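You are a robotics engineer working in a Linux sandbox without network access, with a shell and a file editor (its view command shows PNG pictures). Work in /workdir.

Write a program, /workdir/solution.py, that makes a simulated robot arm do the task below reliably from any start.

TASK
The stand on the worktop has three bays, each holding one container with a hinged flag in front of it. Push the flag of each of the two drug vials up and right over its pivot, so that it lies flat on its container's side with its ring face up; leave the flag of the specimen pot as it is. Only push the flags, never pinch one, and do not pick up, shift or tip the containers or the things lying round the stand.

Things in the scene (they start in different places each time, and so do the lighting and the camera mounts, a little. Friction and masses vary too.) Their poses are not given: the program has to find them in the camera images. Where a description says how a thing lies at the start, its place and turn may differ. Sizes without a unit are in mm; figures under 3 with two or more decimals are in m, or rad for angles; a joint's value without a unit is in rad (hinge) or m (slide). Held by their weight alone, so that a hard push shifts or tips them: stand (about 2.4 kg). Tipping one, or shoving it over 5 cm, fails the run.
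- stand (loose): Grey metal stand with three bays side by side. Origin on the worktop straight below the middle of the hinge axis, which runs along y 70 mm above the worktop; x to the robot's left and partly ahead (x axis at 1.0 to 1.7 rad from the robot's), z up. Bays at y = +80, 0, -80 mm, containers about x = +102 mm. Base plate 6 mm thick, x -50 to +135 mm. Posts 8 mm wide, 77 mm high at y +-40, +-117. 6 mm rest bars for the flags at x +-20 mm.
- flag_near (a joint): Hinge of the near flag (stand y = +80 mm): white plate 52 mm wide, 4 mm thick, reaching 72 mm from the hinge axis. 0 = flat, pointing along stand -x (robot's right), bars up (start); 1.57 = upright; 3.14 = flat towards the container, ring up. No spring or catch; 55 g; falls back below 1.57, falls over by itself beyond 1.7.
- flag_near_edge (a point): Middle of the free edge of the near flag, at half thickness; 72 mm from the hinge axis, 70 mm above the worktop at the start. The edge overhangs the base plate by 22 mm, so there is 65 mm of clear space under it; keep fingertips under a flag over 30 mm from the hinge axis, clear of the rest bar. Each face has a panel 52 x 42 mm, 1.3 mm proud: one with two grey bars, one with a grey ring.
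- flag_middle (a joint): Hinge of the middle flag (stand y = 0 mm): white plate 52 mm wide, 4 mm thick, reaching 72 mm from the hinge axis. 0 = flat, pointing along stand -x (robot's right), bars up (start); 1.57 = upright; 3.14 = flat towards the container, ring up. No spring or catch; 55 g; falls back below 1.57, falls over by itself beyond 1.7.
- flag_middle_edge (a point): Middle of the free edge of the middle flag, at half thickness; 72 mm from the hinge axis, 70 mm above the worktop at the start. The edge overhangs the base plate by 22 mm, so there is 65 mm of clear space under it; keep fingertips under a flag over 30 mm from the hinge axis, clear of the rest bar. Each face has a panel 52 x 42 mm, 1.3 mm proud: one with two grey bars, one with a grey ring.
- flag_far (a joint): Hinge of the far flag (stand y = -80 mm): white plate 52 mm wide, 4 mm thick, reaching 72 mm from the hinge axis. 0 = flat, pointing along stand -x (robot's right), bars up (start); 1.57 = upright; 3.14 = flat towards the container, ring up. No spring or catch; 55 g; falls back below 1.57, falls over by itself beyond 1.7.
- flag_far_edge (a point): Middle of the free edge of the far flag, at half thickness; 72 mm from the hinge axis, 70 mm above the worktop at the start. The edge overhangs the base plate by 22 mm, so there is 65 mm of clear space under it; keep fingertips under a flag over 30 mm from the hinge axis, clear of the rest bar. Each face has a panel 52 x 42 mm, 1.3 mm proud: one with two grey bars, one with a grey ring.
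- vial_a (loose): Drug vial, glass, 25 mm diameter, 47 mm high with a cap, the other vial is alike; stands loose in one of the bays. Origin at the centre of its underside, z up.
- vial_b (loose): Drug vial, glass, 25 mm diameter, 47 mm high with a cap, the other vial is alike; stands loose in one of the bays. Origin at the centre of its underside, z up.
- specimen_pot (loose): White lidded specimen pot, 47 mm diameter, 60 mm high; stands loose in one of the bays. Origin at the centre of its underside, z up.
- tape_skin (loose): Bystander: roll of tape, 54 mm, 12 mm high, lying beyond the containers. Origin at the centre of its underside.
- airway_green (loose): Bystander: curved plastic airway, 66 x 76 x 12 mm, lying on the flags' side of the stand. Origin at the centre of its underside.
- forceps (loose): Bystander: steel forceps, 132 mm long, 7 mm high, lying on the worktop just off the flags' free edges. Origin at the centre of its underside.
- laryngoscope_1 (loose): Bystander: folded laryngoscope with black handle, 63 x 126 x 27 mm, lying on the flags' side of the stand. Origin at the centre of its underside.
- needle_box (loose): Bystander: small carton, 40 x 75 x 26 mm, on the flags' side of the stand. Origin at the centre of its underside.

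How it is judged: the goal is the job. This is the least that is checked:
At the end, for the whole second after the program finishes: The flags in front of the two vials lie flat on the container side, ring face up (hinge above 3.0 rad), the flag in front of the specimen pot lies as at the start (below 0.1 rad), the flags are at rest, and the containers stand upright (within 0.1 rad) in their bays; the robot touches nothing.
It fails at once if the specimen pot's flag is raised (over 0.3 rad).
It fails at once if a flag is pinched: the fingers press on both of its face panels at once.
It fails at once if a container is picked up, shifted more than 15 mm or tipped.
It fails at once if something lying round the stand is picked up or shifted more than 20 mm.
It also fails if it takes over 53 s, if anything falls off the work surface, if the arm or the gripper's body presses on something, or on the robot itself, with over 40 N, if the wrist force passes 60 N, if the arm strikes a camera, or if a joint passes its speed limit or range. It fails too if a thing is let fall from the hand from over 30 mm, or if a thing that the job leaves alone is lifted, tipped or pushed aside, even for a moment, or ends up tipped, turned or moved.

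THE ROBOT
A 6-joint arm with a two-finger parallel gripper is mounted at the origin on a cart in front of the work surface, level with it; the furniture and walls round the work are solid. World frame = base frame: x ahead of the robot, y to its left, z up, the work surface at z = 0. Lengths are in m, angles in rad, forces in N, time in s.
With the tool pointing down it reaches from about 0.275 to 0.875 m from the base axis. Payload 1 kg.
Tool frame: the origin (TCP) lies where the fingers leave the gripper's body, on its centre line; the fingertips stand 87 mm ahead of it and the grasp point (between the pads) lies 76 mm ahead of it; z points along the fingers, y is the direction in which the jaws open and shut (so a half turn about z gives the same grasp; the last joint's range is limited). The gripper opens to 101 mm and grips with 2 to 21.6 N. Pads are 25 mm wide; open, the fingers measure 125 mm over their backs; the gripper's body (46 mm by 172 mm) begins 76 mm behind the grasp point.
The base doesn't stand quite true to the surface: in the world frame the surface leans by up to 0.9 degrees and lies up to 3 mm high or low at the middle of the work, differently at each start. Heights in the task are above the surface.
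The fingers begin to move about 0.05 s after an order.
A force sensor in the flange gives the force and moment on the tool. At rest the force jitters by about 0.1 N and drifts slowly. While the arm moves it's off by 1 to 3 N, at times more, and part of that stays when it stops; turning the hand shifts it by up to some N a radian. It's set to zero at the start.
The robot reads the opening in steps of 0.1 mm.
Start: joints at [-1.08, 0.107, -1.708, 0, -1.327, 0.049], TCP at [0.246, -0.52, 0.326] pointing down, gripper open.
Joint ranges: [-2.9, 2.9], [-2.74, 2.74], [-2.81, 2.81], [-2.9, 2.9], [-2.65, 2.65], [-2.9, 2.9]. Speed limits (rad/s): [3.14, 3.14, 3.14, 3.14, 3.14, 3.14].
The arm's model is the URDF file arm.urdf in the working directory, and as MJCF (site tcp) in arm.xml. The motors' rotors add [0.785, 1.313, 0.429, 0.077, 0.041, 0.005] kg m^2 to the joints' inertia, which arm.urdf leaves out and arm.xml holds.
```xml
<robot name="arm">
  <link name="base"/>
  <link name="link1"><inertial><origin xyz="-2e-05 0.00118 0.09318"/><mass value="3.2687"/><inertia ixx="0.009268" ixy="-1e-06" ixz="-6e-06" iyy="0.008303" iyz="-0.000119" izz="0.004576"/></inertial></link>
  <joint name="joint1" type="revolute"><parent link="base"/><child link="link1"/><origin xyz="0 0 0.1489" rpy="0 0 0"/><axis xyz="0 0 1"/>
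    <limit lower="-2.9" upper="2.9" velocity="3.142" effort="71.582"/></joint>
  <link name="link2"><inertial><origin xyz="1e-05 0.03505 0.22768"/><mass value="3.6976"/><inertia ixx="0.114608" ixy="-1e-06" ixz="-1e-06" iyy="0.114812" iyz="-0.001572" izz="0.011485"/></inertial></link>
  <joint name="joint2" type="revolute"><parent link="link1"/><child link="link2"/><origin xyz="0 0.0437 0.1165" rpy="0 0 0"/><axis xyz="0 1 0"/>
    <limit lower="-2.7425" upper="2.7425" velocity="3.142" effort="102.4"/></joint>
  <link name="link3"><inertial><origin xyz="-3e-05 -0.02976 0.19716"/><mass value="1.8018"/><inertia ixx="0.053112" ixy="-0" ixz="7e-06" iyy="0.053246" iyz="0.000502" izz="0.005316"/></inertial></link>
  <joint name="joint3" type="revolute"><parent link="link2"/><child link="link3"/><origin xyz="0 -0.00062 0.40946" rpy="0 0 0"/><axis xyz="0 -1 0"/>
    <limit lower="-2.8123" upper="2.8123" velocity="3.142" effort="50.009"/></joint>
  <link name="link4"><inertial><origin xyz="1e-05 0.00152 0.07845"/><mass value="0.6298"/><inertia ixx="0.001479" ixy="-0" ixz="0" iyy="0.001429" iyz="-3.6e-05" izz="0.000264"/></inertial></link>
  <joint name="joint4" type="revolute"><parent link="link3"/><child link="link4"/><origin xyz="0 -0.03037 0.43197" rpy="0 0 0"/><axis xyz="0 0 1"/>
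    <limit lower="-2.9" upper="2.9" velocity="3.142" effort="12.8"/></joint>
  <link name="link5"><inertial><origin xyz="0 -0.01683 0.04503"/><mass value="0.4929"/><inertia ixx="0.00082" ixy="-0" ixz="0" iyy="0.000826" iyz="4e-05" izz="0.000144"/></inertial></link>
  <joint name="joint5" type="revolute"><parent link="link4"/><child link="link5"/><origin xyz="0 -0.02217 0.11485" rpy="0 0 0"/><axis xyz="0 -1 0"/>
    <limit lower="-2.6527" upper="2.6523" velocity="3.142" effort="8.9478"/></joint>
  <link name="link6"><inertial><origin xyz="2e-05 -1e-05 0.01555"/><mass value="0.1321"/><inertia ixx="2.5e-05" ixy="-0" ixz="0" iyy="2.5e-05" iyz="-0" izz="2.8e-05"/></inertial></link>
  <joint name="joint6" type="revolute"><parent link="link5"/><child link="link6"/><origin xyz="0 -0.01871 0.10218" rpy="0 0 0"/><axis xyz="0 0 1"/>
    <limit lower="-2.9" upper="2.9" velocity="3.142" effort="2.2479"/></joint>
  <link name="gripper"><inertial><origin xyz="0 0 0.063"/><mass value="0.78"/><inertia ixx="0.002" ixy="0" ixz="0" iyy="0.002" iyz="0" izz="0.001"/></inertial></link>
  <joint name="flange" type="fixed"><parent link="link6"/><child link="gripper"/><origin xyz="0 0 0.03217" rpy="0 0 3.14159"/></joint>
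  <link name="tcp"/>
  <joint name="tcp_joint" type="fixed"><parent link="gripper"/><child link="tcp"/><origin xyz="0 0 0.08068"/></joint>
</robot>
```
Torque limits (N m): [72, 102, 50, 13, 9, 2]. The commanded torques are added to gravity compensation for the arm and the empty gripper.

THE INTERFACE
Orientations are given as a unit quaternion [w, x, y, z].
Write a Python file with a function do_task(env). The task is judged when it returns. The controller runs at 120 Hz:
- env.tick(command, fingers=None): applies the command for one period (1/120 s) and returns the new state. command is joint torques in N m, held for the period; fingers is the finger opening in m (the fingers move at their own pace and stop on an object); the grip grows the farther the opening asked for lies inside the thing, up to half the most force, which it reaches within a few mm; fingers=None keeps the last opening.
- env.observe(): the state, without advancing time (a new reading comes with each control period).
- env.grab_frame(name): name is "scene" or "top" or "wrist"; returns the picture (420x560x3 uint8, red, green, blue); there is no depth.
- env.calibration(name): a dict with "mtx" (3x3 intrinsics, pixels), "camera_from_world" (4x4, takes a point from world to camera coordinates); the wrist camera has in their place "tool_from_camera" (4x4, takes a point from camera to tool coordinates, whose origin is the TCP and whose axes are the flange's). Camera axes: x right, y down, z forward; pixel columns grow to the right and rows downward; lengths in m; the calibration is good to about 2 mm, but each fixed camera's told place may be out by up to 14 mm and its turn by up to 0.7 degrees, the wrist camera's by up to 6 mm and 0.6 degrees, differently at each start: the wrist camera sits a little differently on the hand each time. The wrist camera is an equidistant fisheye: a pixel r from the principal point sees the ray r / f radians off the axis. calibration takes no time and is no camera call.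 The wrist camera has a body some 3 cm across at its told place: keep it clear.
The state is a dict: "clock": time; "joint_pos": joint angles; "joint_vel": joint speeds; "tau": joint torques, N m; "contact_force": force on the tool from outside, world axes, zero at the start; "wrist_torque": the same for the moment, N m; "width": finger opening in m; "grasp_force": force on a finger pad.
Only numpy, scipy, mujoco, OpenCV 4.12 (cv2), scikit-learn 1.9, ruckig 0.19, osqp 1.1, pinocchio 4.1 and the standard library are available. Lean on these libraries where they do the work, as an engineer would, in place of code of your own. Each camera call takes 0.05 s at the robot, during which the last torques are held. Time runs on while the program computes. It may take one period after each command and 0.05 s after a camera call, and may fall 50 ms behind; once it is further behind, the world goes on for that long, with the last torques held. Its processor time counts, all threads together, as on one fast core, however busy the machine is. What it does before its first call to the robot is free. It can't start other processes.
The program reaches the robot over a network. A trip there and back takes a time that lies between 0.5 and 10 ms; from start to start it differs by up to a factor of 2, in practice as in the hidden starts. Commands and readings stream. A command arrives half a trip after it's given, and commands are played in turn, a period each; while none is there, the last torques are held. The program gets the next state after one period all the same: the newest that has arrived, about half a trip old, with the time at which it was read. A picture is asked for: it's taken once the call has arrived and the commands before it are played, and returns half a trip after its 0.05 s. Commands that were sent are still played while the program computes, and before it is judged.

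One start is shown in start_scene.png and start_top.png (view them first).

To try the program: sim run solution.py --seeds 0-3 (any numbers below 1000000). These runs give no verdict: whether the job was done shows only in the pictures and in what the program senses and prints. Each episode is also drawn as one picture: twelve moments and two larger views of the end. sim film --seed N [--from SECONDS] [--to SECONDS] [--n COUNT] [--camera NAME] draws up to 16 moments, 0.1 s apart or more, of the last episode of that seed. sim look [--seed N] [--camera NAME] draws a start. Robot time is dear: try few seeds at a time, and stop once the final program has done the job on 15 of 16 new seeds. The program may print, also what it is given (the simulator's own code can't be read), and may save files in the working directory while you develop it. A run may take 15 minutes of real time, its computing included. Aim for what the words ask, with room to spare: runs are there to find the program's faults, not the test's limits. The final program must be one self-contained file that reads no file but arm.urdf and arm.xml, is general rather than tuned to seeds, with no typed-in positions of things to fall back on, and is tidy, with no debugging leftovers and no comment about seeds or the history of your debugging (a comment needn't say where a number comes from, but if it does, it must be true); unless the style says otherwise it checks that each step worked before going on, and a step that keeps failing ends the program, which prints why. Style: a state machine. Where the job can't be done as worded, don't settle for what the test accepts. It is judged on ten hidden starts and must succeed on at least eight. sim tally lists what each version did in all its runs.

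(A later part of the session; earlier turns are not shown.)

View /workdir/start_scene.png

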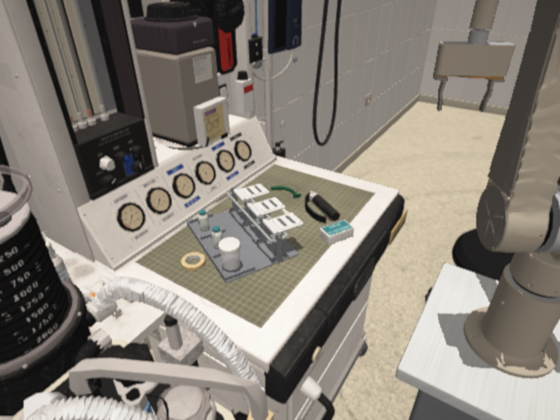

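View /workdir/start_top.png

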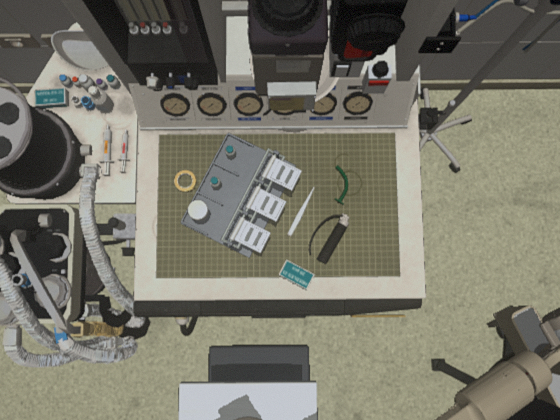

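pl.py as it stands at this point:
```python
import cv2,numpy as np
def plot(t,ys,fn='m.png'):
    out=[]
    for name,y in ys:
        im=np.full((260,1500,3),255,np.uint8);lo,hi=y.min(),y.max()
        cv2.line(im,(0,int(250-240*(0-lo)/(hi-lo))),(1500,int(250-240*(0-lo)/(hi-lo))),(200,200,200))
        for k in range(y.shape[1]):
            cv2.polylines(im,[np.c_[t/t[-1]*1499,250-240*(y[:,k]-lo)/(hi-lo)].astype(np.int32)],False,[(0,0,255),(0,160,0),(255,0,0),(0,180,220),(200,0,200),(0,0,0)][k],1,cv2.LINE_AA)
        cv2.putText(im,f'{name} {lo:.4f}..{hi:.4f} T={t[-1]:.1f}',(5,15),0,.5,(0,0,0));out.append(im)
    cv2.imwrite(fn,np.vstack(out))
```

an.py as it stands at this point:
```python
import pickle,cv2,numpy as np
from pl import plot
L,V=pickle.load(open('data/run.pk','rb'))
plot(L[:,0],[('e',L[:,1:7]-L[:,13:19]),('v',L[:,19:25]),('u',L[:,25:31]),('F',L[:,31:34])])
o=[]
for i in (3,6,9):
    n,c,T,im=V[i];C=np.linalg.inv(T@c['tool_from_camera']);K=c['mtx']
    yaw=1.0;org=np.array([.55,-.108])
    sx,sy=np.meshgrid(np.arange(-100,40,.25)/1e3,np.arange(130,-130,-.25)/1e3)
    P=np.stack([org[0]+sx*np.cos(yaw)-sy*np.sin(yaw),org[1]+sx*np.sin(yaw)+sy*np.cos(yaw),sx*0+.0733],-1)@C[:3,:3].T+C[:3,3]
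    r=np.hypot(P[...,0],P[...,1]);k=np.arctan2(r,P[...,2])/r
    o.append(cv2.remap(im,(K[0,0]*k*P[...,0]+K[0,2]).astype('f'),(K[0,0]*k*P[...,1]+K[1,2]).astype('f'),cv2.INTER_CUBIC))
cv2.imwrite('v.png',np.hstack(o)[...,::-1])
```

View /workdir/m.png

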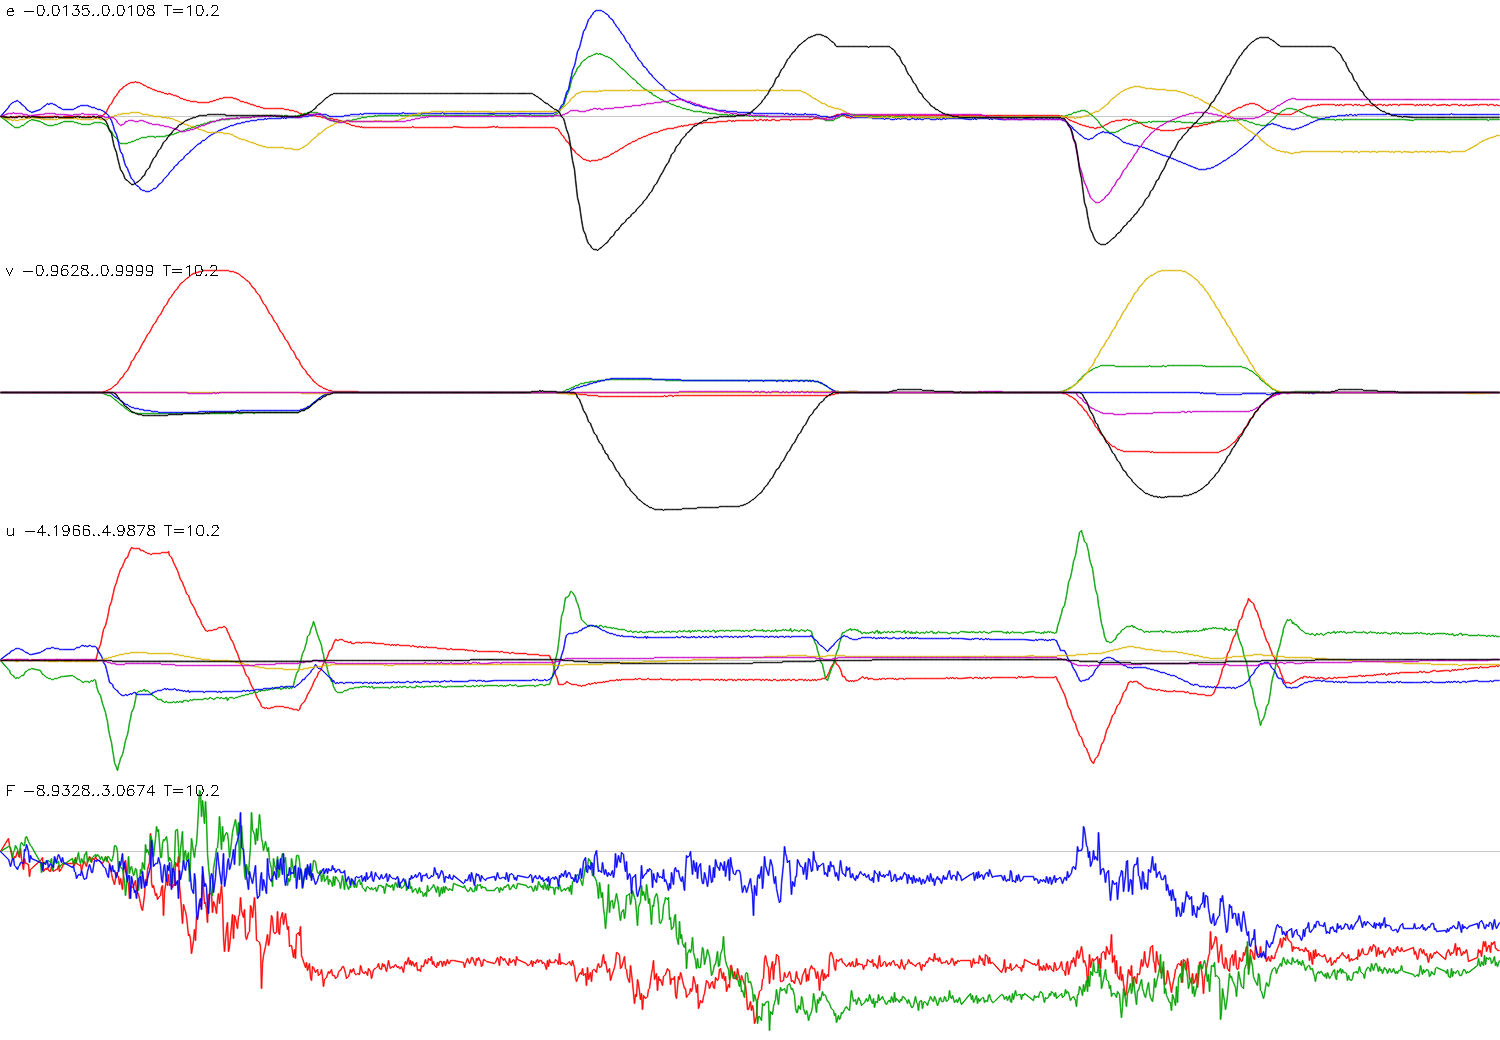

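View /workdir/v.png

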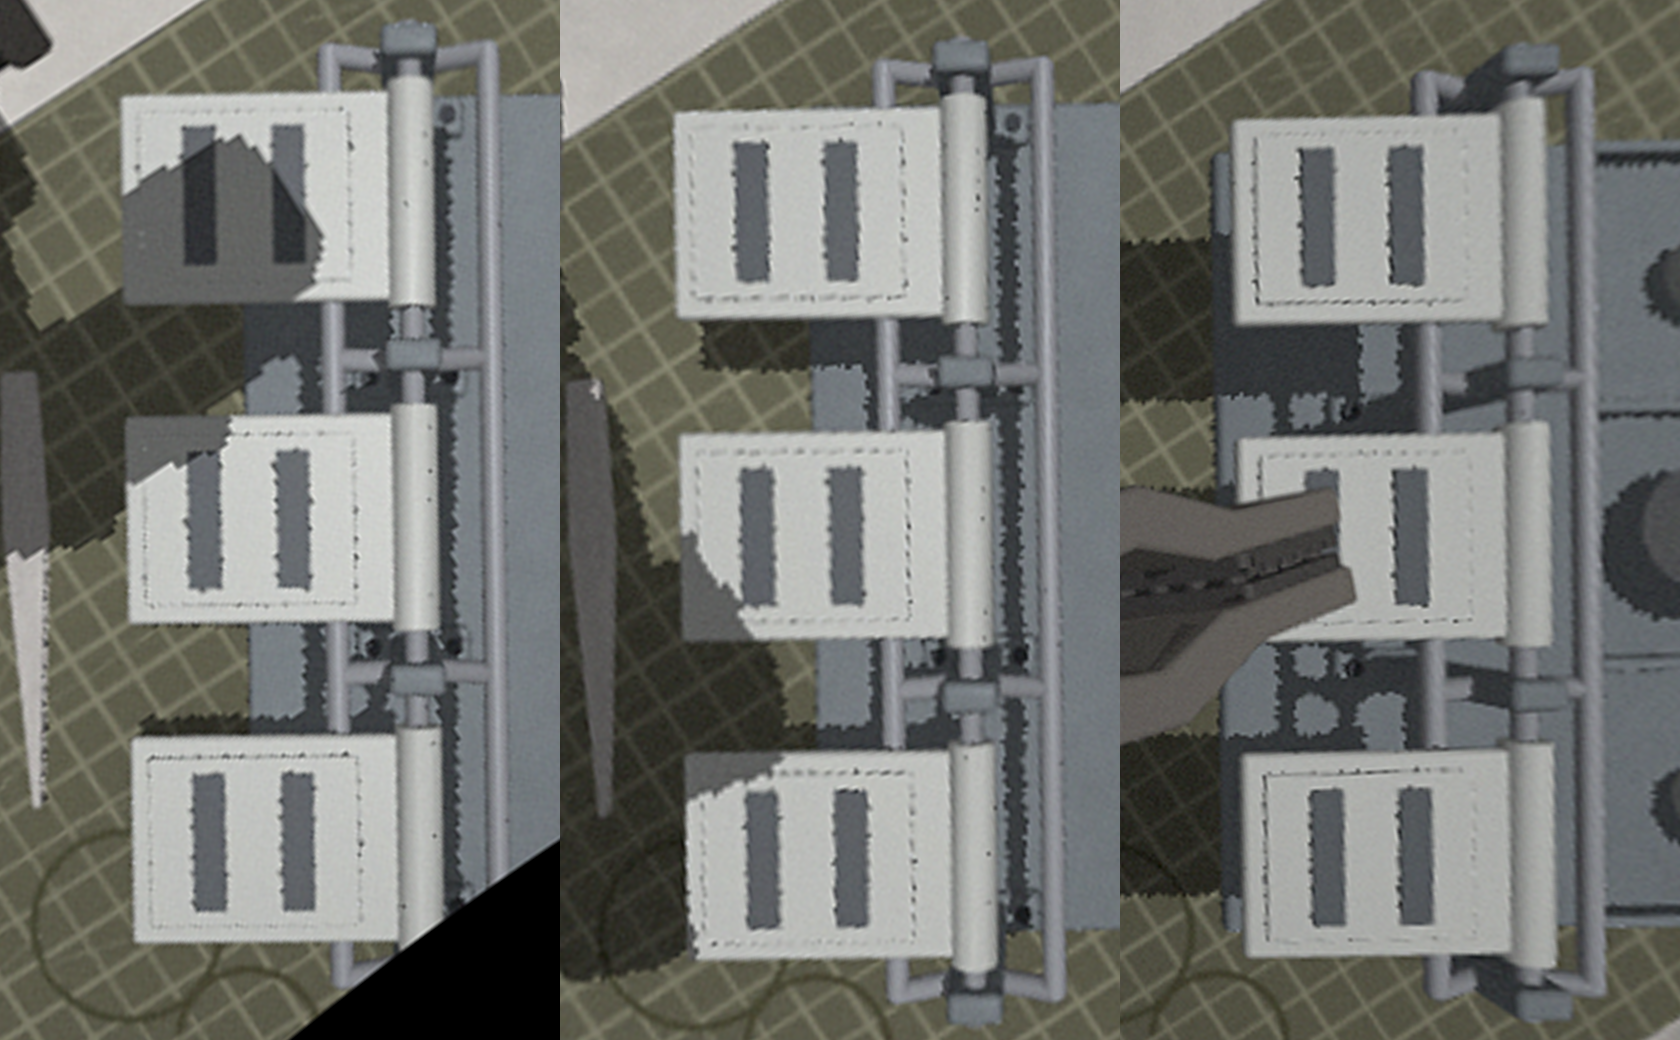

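```bash
cd /workdir; cat > solution.py <<'E'
"""Turn over the flags of the two drug vials and leave the specimen pot's flag alone.

The top camera finds the stand roughly. Three wrist views then fix its pose (together with the
wrist camera's mounting error) and tell the vials from the pot. The shut fingers, held slanting,
slide under a flag's free edge and follow an arc round the hinge until the flag falls over.
`Job` is the state machine that runs these steps and checks each one.
"""
from collections import namedtuple
from enum import Enum, auto

import cv2
import mujoco
import numpy as np
from ruckig import InputParameter, Ruckig, Trajectory
from scipy.interpolate import CubicSpline
from scipy.optimize import least_squares
from scipy.spatial.transform import Rotation

cv2.setNumThreads(1)

# Stand geometry, in the stand's frame (m, rad).
BAYS = {"near": 0.080, "middle": 0.0, "far": -0.080}
STAND_YAWS = np.arange(0.9, 1.81, 0.05)
HINGE_Z = 0.070
FLAG_LENGTH, FLAG_WIDTH = 0.072, 0.052
PANEL_X, PANEL_Z = 0.042, 0.0733        # centre of a flat flag's upper panel
BAR_OFFSET, BAR_SIZE = 0.011, (0.008, 0.034)
RING_RADII = (0.010, 0.017)
CONTAINER_X = 0.102
POT_RADIUS, POT_HEIGHT = 0.0235, 0.060
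VIAL_HEIGHT = 0.047

# The push. Its points are places of the nose, the upper edge of the shut fingertips.
NOSE_IN_TOOL = np.array([0.0125, 0.0, 0.087])
PUSH_TILT = 1.0                         # fingers' angle from the vertical
PUSH_RADIUS = 0.055
PUSH_END_ANGLE = 2.05                   # well past the angle at which a flag falls by itself
ENTRY_X, ENTRY_Z, UNDER_Z, HOVER_Z = -0.093, 0.062, 0.047, 0.150
# The hand trails towards the robot, which keeps its wide body off the machine behind the stand.
# The skew is limited so that the body's other end stays off the neighbouring flags.
PUSH_HEADING, MAX_SKEW, PUSH_SIDE_OFFSET = 1.1, 0.35, 0.007

# Checks.
MIN_STAND_SCORE = 0.40
MIN_PANEL_SCORE = 0.50
MIN_POT_SCORE = 0.45
MIN_CAP_SATURATION = 0.40
MAX_FIT_ERROR = 0.003
MAX_PANEL_OFFSET = 0.004
MAX_CONTAINER_SHIFT = 0.008
MAX_PUSH_FORCE = 7.0
MAX_TRACKING_ERROR = 0.015
MAX_ATTEMPTS = 3
LAST_APPROACH_TIME = 42.0
LAST_STEP_TIME = 48.0

DT = 1 / 120


class StepFailed(Exception):
    """A step did not have its intended result."""


def transform(position, rotvec=(0.0, 0.0, 0.0)):
    pose = np.eye(4)
    pose[:3, :3] = Rotation.from_rotvec(rotvec).as_matrix()
    pose[:3, 3] = position
    return pose


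def apply(pose, points):
    return np.asarray(points) @ pose[:3, :3].T + pose[:3, 3]


def yaw_of(pose):
    return np.arctan2(pose[1, 0], pose[0, 0])


def tool_pose(nose, heading, tilt):
    """Pose with the nose at `nose`, the fingers tilted towards `heading`, the camera on that side."""
    rotation = Rotation.from_euler("ZYX", [heading, -tilt, np.pi])
    return transform(nose - rotation.apply(NOSE_IN_TOOL), rotation.as_rotvec())


# ---------------------------------------------------------------------------------------- motion

def time_profile(start, goal, speed, acceleration, jerk):
    """Jerk-limited rest-to-rest (position, velocity, acceleration) samples, one per period."""
    n = len(start)
    request = InputParameter(n)
    request.current_position, request.target_position = list(start), list(goal)
    request.max_velocity = [speed] * n
    request.max_acceleration = [acceleration] * n
    request.max_jerk = [jerk] * n
    trajectory = Trajectory(n)
    Ruckig(n).calculate(request, trajectory)
    for t in np.arange(DT, trajectory.duration + DT, DT):
        yield np.array(trajectory.at_time(min(t, trajectory.duration)))


class Arm:
    """Kinematics and computed-torque control. The fingers are kept shut throughout."""

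    BANDWIDTH = np.array([12.0, 12.0, 12.0, 18.0, 18.0, 28.0])
    FRICTION = np.array([0.7, 0.85, 0.7, 0.11, 0.08, 0.05])

    def __init__(self, env):
        self.model = mujoco.MjModel.from_xml_path("arm.xml")
        self.model.opt.gravity[:] = 0       # the robot compensates gravity itself
        self.model.opt.disableflags |= mujoco.mjtDisableBit.mjDSBL_CONSTRAINT
        self.data = mujoco.MjData(self.model)
        self.env = env
        self.state = env.observe()
        self.target = np.array(self.state["joint_pos"])
        self.integral = np.zeros(6)
        self.force = np.zeros(3)

    def forward(self, q):
        self.data.qpos[:] = q
        mujoco.mj_kinematics(self.model, self.data)
        pose = np.eye(4)
        pose[:3, :3] = self.data.site("tcp").xmat.reshape(3, 3)
        pose[:3, 3] = self.data.site("tcp").xpos
        return pose

    def inverse(self, pose, guess):
        q, jacobian = guess.copy(), np.zeros((6, 6))
        for _ in range(60):
            now = self.forward(q)
            turn = Rotation.from_matrix(pose[:3, :3] @ now[:3, :3].T).as_rotvec()
            error = np.r_[pose[:3, 3] - now[:3, 3], turn]
            if np.abs(error).max() < 1e-6:
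                if np.all(np.abs(q) < self.model.jnt_range[:, 1] - 0.1):
                    return q
                break
            mujoco.mj_comPos(self.model, self.data)
            mujoco.mj_jacSite(self.model, self.data, jacobian[:3], jacobian[3:], 0)
            step = np.linalg.solve(jacobian.T @ jacobian + 1e-5 * np.eye(6), jacobian.T @ error)
            q += step * min(1.0, 0.3 / np.abs(step).max())
        raise StepFailed("the pose is out of the arm's reach")

    def pose(self):
        return self.forward(self.state["joint_pos"])

    def tracking_error(self):
        return np.linalg.norm(apply(self.pose(), NOSE_IN_TOOL)
                              - apply(self.forward(self.target), NOSE_IN_TOOL))

    def track(self, q, velocity, acceleration):
        w = self.BANDWIDTH
        error = q - self.state["joint_pos"]
        self.integral = np.clip(self.integral + error * DT, -0.01, 0.01)
        self.data.qpos[:], self.data.qvel[:] = q, velocity
        self.data.qacc[:] = (acceleration + 1.6 * w * (velocity - self.state["joint_vel"])
                             + w ** 2 * error + 0.15 * w ** 3 * self.integral)
        mujoco.mj_inverse(self.model, self.data)
        torque = self.data.qfrc_inverse + self.FRICTION * np.tanh(velocity / 0.01)
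        self.state = self.env.tick(torque, 0.0)
        self.target = q
        self.force += 0.15 * (self.state["contact_force"] - self.force)

    def hold(self, seconds=DT):
        for _ in range(round(seconds / DT)):
            self.track(self.target, np.zeros(6), np.zeros(6))

    def move_to(self, pose):
        """Joint-space move, for free space."""
        for sample in time_profile(self.target, self.inverse(pose, self.target), 1.1, 2.5, 10.0):
            self.track(*sample)
        self.hold(0.25)
        if self.tracking_error() > MAX_TRACKING_ERROR:
            raise StepFailed("the arm did not arrive")

    def follow(self, points, speed, guarded=True):
        """Take the nose through world `points` without turning the hand; if guarded, stop on contact."""
        pose = self.forward(self.target)
        corners = np.vstack([apply(pose, NOSE_IN_TOOL), points])
        along = np.r_[0, np.cumsum(np.linalg.norm(np.diff(corners, axis=0), axis=1))]
        if along[-1] < 0.001:
            return
        knots = np.linspace(0, along[-1], 3 + int(along[-1] / 0.012))
        joints = [self.target]
        for nose in np.column_stack([np.interp(knots[1:], along, c) for c in corners.T]):
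            pose[:3, 3] = nose - pose[:3, :3] @ NOSE_IN_TOOL
            joints.append(self.inverse(pose, joints[-1]))
        path = CubicSpline(knots, joints)
        baseline = self.force.copy()
        for (s,), (v,), (a,) in time_profile([0.0], [along[-1]], speed, 0.5, 3.0):
            self.track(path(s), path(s, 1) * v, path(s, 1) * a + path(s, 2) * v * v)
            force = np.linalg.norm(self.force - baseline)
            if guarded and (force > MAX_PUSH_FORCE or self.tracking_error() > MAX_TRACKING_ERROR):
                self.target = np.array(self.state["joint_pos"])
                self.hold(0.2)
                raise StepFailed(f"the hand met resistance ({force:.1f} N)")


# ---------------------------------------------------------------------------------------- vision

Match = namedtuple("Match", "score point")


def grid(half_x, half_y, step):
    nx, ny = round(half_x / step), round(half_y / step)
    return np.meshgrid(np.arange(-nx, nx + 1) * step, np.arange(-ny, ny + 1) * step)


def edge_field(grey):
    """Gradient of log brightness with its size levelled off, so that light and shade matter little."""
    log = cv2.GaussianBlur(np.log(np.float32(grey) + 10), (0, 0), 1.0)
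    gradient = np.dstack([cv2.Sobel(log, cv2.CV_32F, 1, 0), cv2.Sobel(log, cv2.CV_32F, 0, 1)]) / 8
    return gradient / (np.linalg.norm(gradient, axis=2, keepdims=True) + 0.05)


class Pattern:
    """A flat light-and-dark figure; `is_light(x, y)` draws it round its own centre."""

    def __init__(self, is_light, half_size, step):
        self.half_size, self.step = np.array(half_size), step
        x, y = grid(*half_size, step)
        subpixels = np.linspace(-0.375, 0.375, 4) * step
        cover = np.mean([is_light(x + i, y + j) for i in subpixels for j in subpixels], axis=0)
        self.edges = edge_field(90 + 120 * cover)


def in_bars(x, y):
    return (np.abs(np.abs(x) - BAR_OFFSET) < BAR_SIZE[0] / 2) & (np.abs(y) < BAR_SIZE[1] / 2)


def in_ring(x, y):
    return (np.hypot(x, y) > RING_RADII[0]) & (np.hypot(x, y) < RING_RADII[1])


def in_flag_row(x, y):
    plate = (x > PANEL_X - FLAG_LENGTH) & (x < PANEL_X)
    return np.any([plate & (np.abs(y - bay) < FLAG_WIDTH / 2) & ~in_bars(x, y - bay)
                   for bay in BAYS.values()], axis=0)


FLAG_ROW = Pattern(in_flag_row, (0.038, 0.114), 0.002)
BARS = Pattern(lambda x, y: ~in_bars(x, y), (0.020, 0.021), 0.001)
RING = Pattern(lambda x, y: ~in_ring(x, y), (0.021, 0.021), 0.001)
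POT_LID = Pattern(lambda x, y: np.hypot(x, y) < POT_RADIUS, (0.027, 0.027), 0.001)


class View:
    """One picture with the pose of the camera that took it."""

    def __init__(self, arm, name):
        calibration = arm.env.calibration(name)
        self.intrinsics = np.array(calibration["mtx"])
        self.fisheye = name == "wrist"
        if self.fisheye:
            self.told_pose = arm.pose() @ calibration["tool_from_camera"]
        else:
            self.told_pose = np.linalg.inv(calibration["camera_from_world"])
        self.image = arm.env.grab_frame(name)
        arm.hold()

    def patch(self, frame, centre, half_size, step, mount):
        """The picture laid on the xy plane of `frame` round `centre`; `mount` corrects the camera's pose."""
        x, y = grid(*half_size, step)
        to_camera = np.linalg.inv(self.told_pose @ mount) @ frame @ transform(centre)
        px, py, pz = (row[0] * x + row[1] * y + row[3] for row in to_camera[:3])
        if self.fisheye:
            off_axis = np.hypot(px, py) + 1e-12
            scale = np.arctan2(off_axis, pz) / off_axis
        else:
            scale = 1 / pz
        k = self.intrinsics
        return cv2.remap(self.image, np.float32(k[0, 0] * scale * px + k[0, 2]),
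                         np.float32(k[1, 1] * scale * py + k[1, 2]), cv2.INTER_LINEAR,
                         borderMode=cv2.BORDER_REPLICATE)

    def find(self, pattern, frame, centre, reach, mount):
        """Best match of `pattern` within `reach` of `centre`, in the coordinates of `frame`."""
        patch = self.patch(frame, centre, pattern.half_size + reach, pattern.step, mount)
        edges = edge_field(cv2.cvtColor(patch, cv2.COLOR_RGB2GRAY))
        return best_match(cv2.matchTemplate(edges, pattern.edges, cv2.TM_CCORR_NORMED), centre, pattern.step)

    def find_cap(self, frame, centre, reach, mount):
        """The most strongly coloured spot within `reach` of `centre`."""
        patch = self.patch(frame, centre, (reach, reach), 0.001, mount)
        saturation = cv2.cvtColor(cv2.GaussianBlur(patch, (0, 0), 1.5), cv2.COLOR_RGB2HSV)[..., 1]
        return best_match(cv2.GaussianBlur(np.float32(saturation) / 255, (0, 0), 4.0), centre, 0.001)


def best_match(scores, centre, step):
    """Peak of a score map centred on `centre`, refined to a fraction of a cell."""
    _, score, _, peak = cv2.minMaxLoc(scores)
    near = cv2.getRectSubPix(scores, (3, 3), peak)
    shift = [(a - c) / min(2 * (a - 2 * b + c), -1e-9) for a, b, c in (near[1], near[:, 1])]
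    offset = (np.add(peak, shift) - (np.array(scores.shape[::-1]) - 1) / 2) * step
    return Match(score, np.add(centre, [*offset, 0.0]))


def bars_centre(bay):
    return np.array([-PANEL_X, BAYS[bay], PANEL_Z])


def ring_centre(bay):
    return np.array([PANEL_X, BAYS[bay], PANEL_Z])


def fit_stand(sightings, guess):
    """Stand pose, wrist camera mounting error and worst miss from (camera pose, ray, stand point) triples."""
    # Expected spread of the stand's offset and turn from the guess, then of the camera's from its told pose.
    spread = np.repeat([0.03, 0.0025, 0.007, 0.1, 0.003, 0.005], [2, 1, 2, 1, 3, 3])

    def unpack(x):
        x = x * spread
        return guess @ transform(x[:3], x[3:6]), transform(x[6:9], x[9:])

    cameras, rays, points = (np.array(column) for column in zip(*sightings))

    def misses(x):
        stand, mount = unpack(x)
        seen = (np.linalg.inv(cameras @ mount) @ stand @ transform(np.zeros(3)))
        return np.cross(np.einsum("nij,nj->ni", seen[:, :3, :3], points) + seen[:, :3, 3], rays)

    fit = least_squares(lambda x: np.r_[misses(x).ravel() / 0.0007, x], np.zeros(12), max_nfev=15)
    return *unpack(fit.x), np.linalg.norm(misses(fit.x), axis=1).max()


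# --------------------------------------------------------------------------------- state machine

class State(Enum):
    LOCATE = auto()
    SURVEY = auto()
    IDENTIFY = auto()
    APPROACH = auto()
    PUSH = auto()
    CHECK_FLAG = auto()
    BACK_OFF = auto()
    INSPECT = auto()
    DONE = auto()
    FAILED = auto()


class Job:
    """Each state's method returns the next state or raises StepFailed."""

    def __init__(self, env):
        self.arm = Arm(env)
        self.rough_stand = self.stand = None
        self.mount = np.eye(4)
        self.overview = None
        self.pot_bay = None
        self.containers = {}        # bay -> where the top of its container was first seen
        self.to_do = []             # bays whose flags are still to be turned

    def run(self):
        steps = {                   # state: (its method, the state after a failure)
            State.LOCATE: (self.locate, State.LOCATE),
            State.SURVEY: (self.survey, State.SURVEY),
            State.IDENTIFY: (self.identify, State.SURVEY),
            State.APPROACH: (self.approach, State.BACK_OFF),
            State.PUSH: (self.push, State.BACK_OFF),
            State.CHECK_FLAG: (self.check_flag, State.INSPECT),
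            State.BACK_OFF: (self.back_off, State.FAILED),
            State.INSPECT: (self.inspect, State.INSPECT),
        }
        failures = dict.fromkeys(steps, 0)
        state, reason = State.LOCATE, ""
        while state in steps:
            step, recovery = steps[state]
            clock = self.arm.state["clock"]
            if clock > (LAST_APPROACH_TIME if state is State.APPROACH else LAST_STEP_TIME):
                state, reason = State.FAILED, f"no time left for {state.name}"
                break
            try:
                state = step()
            except StepFailed as error:
                failures[state] += 1
                reason = f"{state.name}: {error}"
                print(f"Step failed ({failures[state]} of {MAX_ATTEMPTS}) in {reason}")
                last_try = failures[state] >= MAX_ATTEMPTS
                if last_try and recovery is State.BACK_OFF:
                    self.back_off()
                state = State.FAILED if last_try else recovery
        self.arm.hold(0.3)
        if state is State.DONE:
            print(f"Done: both vials' flags lie ring up; the pot's flag ({self.pot_bay}) lies bars up.")
        else:
            print(f"Gave up. {reason}")

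    # Poses and looks.

    def push_point(self, x, z):
        return apply(self.stand, [x, BAYS[self.to_do[0]] + PUSH_SIDE_OFFSET, z])

    def push_heading(self):
        yaw = yaw_of(self.stand)
        return yaw - np.clip(yaw - PUSH_HEADING, 0.0, MAX_SKEW)

    def look_from(self, nose, heading, tilt):
        self.arm.move_to(tool_pose(nose, heading, tilt))
        return View(self.arm, "wrist")

    def look_down(self, heading):
        """A view from above the stand in which the fingers hide neither flags nor containers."""
        behind = 0.085 * np.array([np.cos(heading), np.sin(heading), 0.0])
        return self.look_from(apply(self.stand, [0.02, 0.0, 0.27]) - behind, heading, 0.0)

    def shows(self, view, pattern, centre):
        """Whether a panel lies flat at `centre`; a raised one appears displaced."""
        match = view.find(pattern, self.stand, centre, 0.012, self.mount)
        return match.score > MIN_PANEL_SCORE and np.linalg.norm(match.point - centre) < MAX_PANEL_OFFSET

    def find_pot(self, view, bay):
        return view.find(POT_LID, self.stand, [CONTAINER_X, BAYS[bay], POT_HEIGHT], 0.018, self.mount)

    def find_vial(self, view, bay):
        return view.find_cap(self.stand, [CONTAINER_X, BAYS[bay], VIAL_HEIGHT], 0.024, self.mount)

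    # States.

    def locate(self):
        """Search the top picture, over the arm's reach, for the row of three flags."""
        self.arm.hold(0.1)
        view = View(self.arm, "top")
        candidates = []
        for yaw in STAND_YAWS:
            frame = transform([0.575, 0.0, 0.0], [0.0, 0.0, yaw])
            match = view.find(FLAG_ROW, frame, [0.0, 0.0, PANEL_Z], np.array([0.32, 0.2]), self.mount)
            candidates.append((match.score, frame @ transform(match.point - bars_centre("middle"))))
            self.arm.hold()
        score, self.rough_stand = max(candidates, key=lambda candidate: candidate[0])
        if score < MIN_STAND_SCORE:
            raise StepFailed(f"no stand in the top picture (score {score:.2f})")
        return State.SURVEY

    def survey(self):
        """Fix the stand's pose from the flags' bars, seen with the hand turned three ways."""
        self.stand, self.mount = self.rough_stand, np.eye(4)
        heading = self.push_heading()
        across = self.look_down(heading - 1.2)
        self.overview = self.look_down(heading)
        slanted = self.look_from(apply(self.stand, [-0.125, 0.0, 0.16]), heading, PUSH_TILT - 0.2)
        views = (across, self.overview, slanted)
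        for reach in (0.038, 0.010):
            sightings = []
            for view in views:
                matches = {bay: view.find(BARS, self.stand, bars_centre(bay), reach, self.mount) for bay in BAYS}
                found = {bay: match for bay, match in matches.items() if match.score > MIN_PANEL_SCORE}
                if len(found) < 2:
                    raise StepFailed("fewer than two flags seen in a wrist view")
                for bay, match in found.items():
                    ray = apply(np.linalg.inv(view.told_pose @ self.mount) @ self.stand, match.point)
                    sightings.append((view.told_pose, ray / np.linalg.norm(ray), bars_centre(bay)))
                self.arm.hold()
            self.stand, self.mount, miss = fit_stand(sightings, self.rough_stand)
        if miss > MAX_FIT_ERROR:
            raise StepFailed(f"the wrist views disagree by {miss * 1000:.1f} mm")
        return State.IDENTIFY

    def identify(self):
        """The pot has a wide lid and no colour; each vial has a small coloured cap."""
        lids = {bay: self.find_pot(self.overview, bay) for bay in BAYS}
        caps = {bay: self.find_vial(self.overview, bay) for bay in BAYS}
        pot_bay = max(BAYS, key=lambda bay: lids[bay].score)
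        vial_bays = [bay for bay in BAYS if caps[bay].score > MIN_CAP_SATURATION]
        if lids[pot_bay].score < MIN_POT_SCORE or set(vial_bays) != set(BAYS) - {pot_bay}:
            raise StepFailed("could not tell two vials from one pot")
        self.pot_bay, self.to_do = pot_bay, vial_bays
        self.containers = {bay: (lids if bay == pot_bay else caps)[bay].point for bay in BAYS}
        return State.APPROACH

    def approach(self):
        """Come down in front of the flag and slide the fingertips under its free edge."""
        self.arm.move_to(tool_pose(self.push_point(ENTRY_X, HOVER_Z), self.push_heading(), PUSH_TILT))
        if self.arm.state["width"] > 0.003:
            raise StepFailed("the fingers are not shut")
        self.arm.follow([self.push_point(ENTRY_X, ENTRY_Z)], 0.12)
        self.arm.follow([self.push_point(-PUSH_RADIUS, UNDER_Z)], 0.07)
        return State.PUSH

    def push(self):
        """Rise under the flag, follow it round the hinge and draw back."""
        angles = np.linspace(0.0, PUSH_END_ANGLE, 40)
        self.arm.follow([self.push_point(-PUSH_RADIUS * np.cos(a), HINGE_Z + PUSH_RADIUS * np.sin(a))
                         for a in angles], 0.06)
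        self.arm.follow([self.push_point(ENTRY_X, HOVER_Z)], 0.15)
        return State.CHECK_FLAG

    def check_flag(self):
        self.arm.hold(0.3)
        if not self.shows(View(self.arm, "wrist"), RING, ring_centre(self.to_do[0])):
            raise StepFailed(f"the {self.to_do[0]} flag was not seen lying ring up")
        self.to_do.pop(0)
        return State.APPROACH if self.to_do else State.INSPECT

    def back_off(self):
        """Draw straight back from the hinge, then rise."""
        z = apply(np.linalg.inv(self.stand) @ self.arm.forward(self.arm.target), NOSE_IN_TOOL)[2]
        self.arm.follow([self.push_point(ENTRY_X, max(z, ENTRY_Z))], 0.06, guarded=False)
        self.arm.follow([self.push_point(ENTRY_X, HOVER_Z)], 0.12, guarded=False)
        return State.INSPECT

    def inspect(self):
        """Look the whole stand over from above; go back to any vial's flag that is not turned."""
        view = self.look_down(self.push_heading())
        if not self.shows(view, BARS, bars_centre(self.pot_bay)):
            raise StepFailed("the pot's flag is not where it was")
        for bay, before in self.containers.items():
            now = self.find_pot(view, bay) if bay == self.pot_bay else self.find_vial(view, bay)
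            if np.linalg.norm(now.point - before) > MAX_CONTAINER_SHIFT:
                raise StepFailed(f"the {bay} container is not where it was")
        self.to_do = [bay for bay in BAYS
                      if bay != self.pot_bay and not self.shows(view, RING, ring_centre(bay))]
        return State.APPROACH if self.to_do else State.DONE


def do_task(env):
    Job(env).run()
E
sed -i 's/seen = (np.linalg.inv(cameras @ mount) @ stand @ transform(np.zeros(3)))/seen = np.linalg.inv(cameras @ mount) @ stand/' solution.py
cat > tail.py <<'E'


import pickle
_V=[];_L=[];_M=[]
def _wrap():
    vi=View.__init__
    def init(s,arm,name):
        vi(s,arm,name);_V.append(dict(s.__dict__))
    View.__init__=init
    vf=View.find
    def find(s,p,f,c,r,m):
        o=vf(s,p,f,c,r,m);n={id(FLAG_ROW):'row',id(BARS):'bars',id(RING):'ring',id(POT_LID):'pot'}[id(p)]
        _M.append(f'{o.score:.2f}' if n=='row' else f'{n} {o.score:.2f}({(o.point-c)[0]*1e3:.1f},{(o.point-c)[1]*1e3:.1f})');return o
    View.find=find
    vc=View.find_cap
    def fc(s,f,c,r,m):
        o=vc(s,f,c,r,m);_M.append(f'cap {o.score:.2f}({(o.point-c)[0]*1e3:.1f},{(o.point-c)[1]*1e3:.1f})');return o
    View.find_cap=fc
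    tr=Arm.track
    def track(s,q,v,a):
        tr(s,q,v,a);_L.append(np.r_[s.state['clock'],q,s.state['joint_pos'],s.force,v])
    Arm.track=track
    for n in 'locate survey identify approach push check_flag back_off inspect'.split():
        def mk(f,n):
            def g(s):
                i=len(_L);f0=s.arm.force.copy()
                try:return f(s)
                finally:
                    x=''
                    if n=='survey':x=f'stand {s.stand[:3,3].round(4)} yaw {yaw_of(s.stand):.3f} rough {(s.rough_stand-s.stand)[:2,3].round(3)} mount {(s.mount[:3,3]*1e3).round(1)} {np.degrees(Rotation.from_matrix(s.mount[:3,:3]).as_rotvec()).round(2)}'
                    if n in('approach','push'):x=f'dF {np.linalg.norm(np.array(_L[i:])[:,13:16]-f0,axis=1).max():.1f}'
                    print(f'{s.arm.state["clock"]:.1f}',n,x,' '.join(_M));_M.clear()
            return g
        setattr(Job,n,mk(getattr(Job,n),n))
_wrap()
def do_task(env):
    j=Job(env)
    try:j.run()
    finally:
        for n in('top','scene'):View(j.arm,n)
        k=int(abs(env.calibration('top')['camera_from_world'][0][3])*1e6);print('file',k)
        pickle.dump((np.array(_L),_V,j.stand,j.mount),open(f'data/r{k}.pk','wb'))
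E
cat solution.py tail.py > dev.py; sim run dev.py --seeds 0
```

```text
seed 0: ran (24.92 s, 0.05 s of it while the program computed)
  peaks (forces smoothed over 0.04 s; joint_speed as a share of its limit): {'wrist_N': 1.74, 'joint_speed': 0.36}
  printed:
    0.4 locate  0.37 0.61 0.83 0.62 0.37 0.37 0.27 0.34 0.37 0.26 0.23 0.22 0.24 0.28 0.26 0.25 0.25 0.23 0.23
    6.4 survey stand [ 0.5556 -0.1038  0.0019] yaw 1.013 rough [ 0.007 -0.   ] mount [-0.6 -2.9  1. ] [0.2  0.11 0.1 ] bars 0.89(-6.9,9.9) bars 0.89(-5.5,8.7) bars 0.95(-4.2,8.4) bars 0.95(-9.3,7.0) bars 0.96(-8.0,5.8) bars 0.96(-6.8,5.0) bars 0.94(-8.2,5.8) bars 0.95(-7.1,5.1) bars 0.94(-6.0,4.9) bars 0.89(-0.0,0.2) bars 0.91(0.1,-0.3) bars 0.96(0.1,0.2) bars 0.97(-0.1,0.3) bars 0.97(-0.0,0.0) bars 0.97(0.0,0.1) bars 0.95(0.1,-0.0) bars 0.95(0.0,-0.4) bars 0.94(-0.0,-0.3)
    6.4 identify  pot 0.14(-11.2,-0.9) pot 0.62(2.5,2.8) pot 0.18(-11.3,2.6) cap 0.55(3.5,4.8) cap 0.09(-24.5,-24.5) cap 0.55(3.2,-4.6)
    9.5 approach dF 2.0 
    13.4 push dF 2.0 
    13.7 check_flag  ring 0.93(-0.3,-0.4)
    17.1 approach dF 2.1 
    20.9 push dF 2.7 
    21.3 check_flag  ring 0.95(-1.1,-0.3)
    23.2 inspect  bars 0.97(-0.1,0.1) cap 0.56(5.1,4.8) pot 0.61(2.6,2.8) cap 0.56(3.6,-4.8) ring 0.95(-1.7,0.5) ring 0.97(-2.0,-0.1)
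    Done: both vials' flags lie ring up; the pot's flag (middle) lies bars up.
    file 47228
seed 0 drawn, picture: /workdir/pics/film_4_0.png
1 run
```

View /workdir/pics/film_4_0.png

```bash
cd /workdir; sim film --seed 0 --from 16 --to 20.5 --n 16 --camera scene; cat > an.py <<'E'
import pickle,cv2,numpy as np,sys
from pl import plot
import solution as S
L,V,st,mt=pickle.load(open(f'data/r{sys.argv[1]}.pk','rb'))
class E:
    def observe(s):return {'joint_pos':np.zeros(6)}
a=S.Arm(E())
f=lambda Q:np.array([S.apply(np.linalg.inv(st)@a.forward(q),S.NOSE_IN_TOOL) for q in Q])
plot(L[:,0],[('e',L[:,1:7]-L[:,7:13]),('ep',f(L[:,1:7])-f(L[:,7:13])),('p',f(L[:,7:13])),('F',L[:,13:16])])
print(L[:,7:13].min(0),L[:,7:13].max(0))
im=[v['image'] for v in V][1:];im+=[im[0]*0]*(-len(im)%3)
cv2.imwrite('v.png',np.vstack([np.hstack(im[i:i+3]) for i in range(0,len(im),3)])[...,::-1])
E
python an.py 47228
```

View /workdir/m.png

View /workdir/v.png

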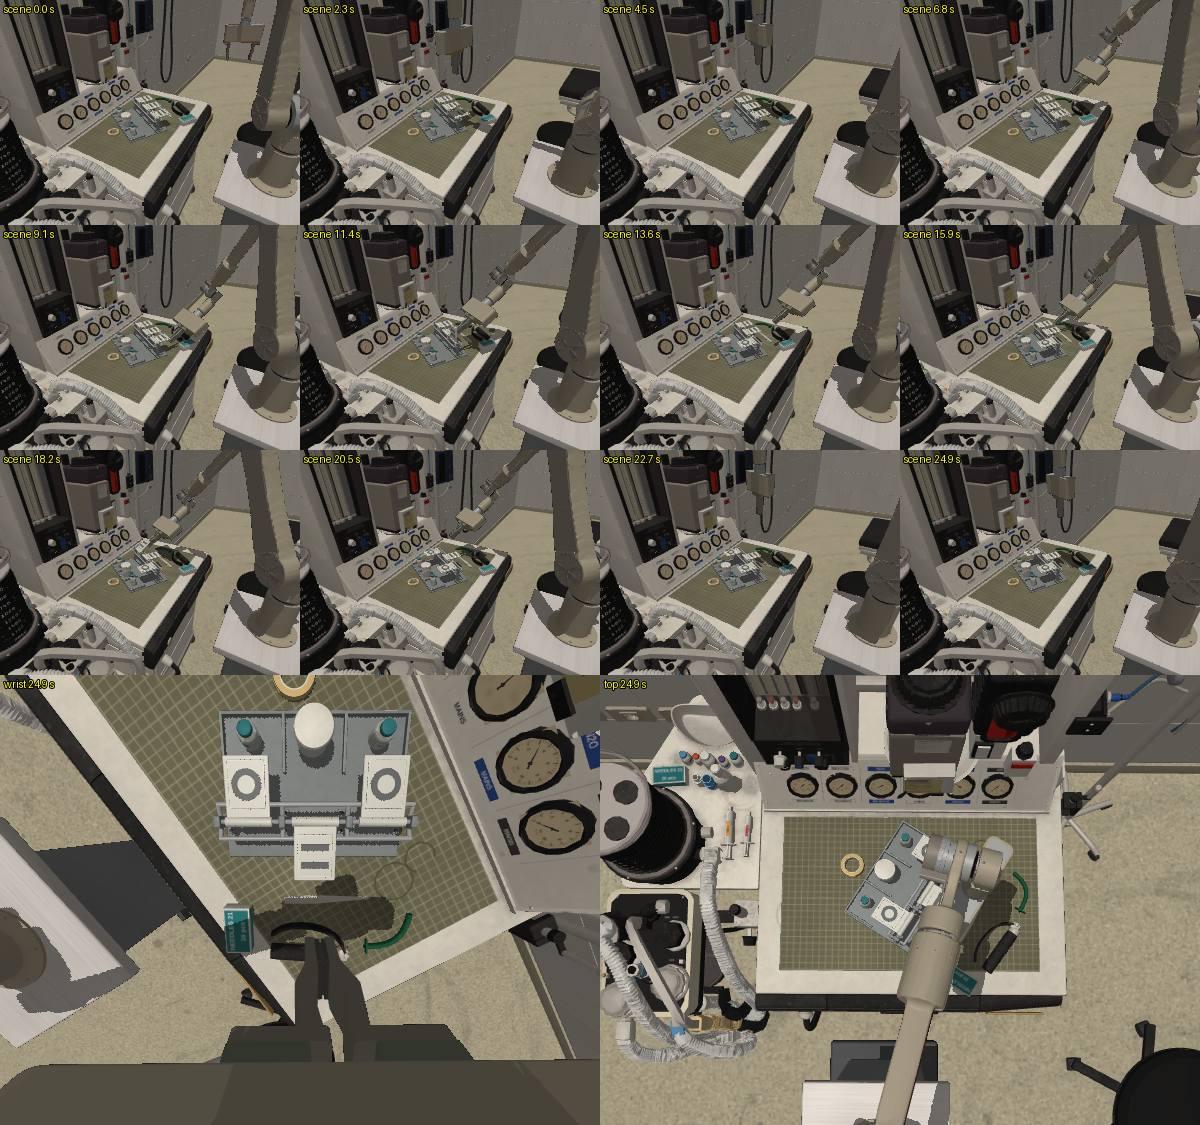

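```text
picture: /workdir/pics/part_0_0.png
[-1.07999296 -0.13616044 -2.15989079 -0.0035236  -1.43106543 -2.44715089] [-0.08201111  0.6102487  -1.69789418  1.09887393 -1.23285567  0.11772022]
```

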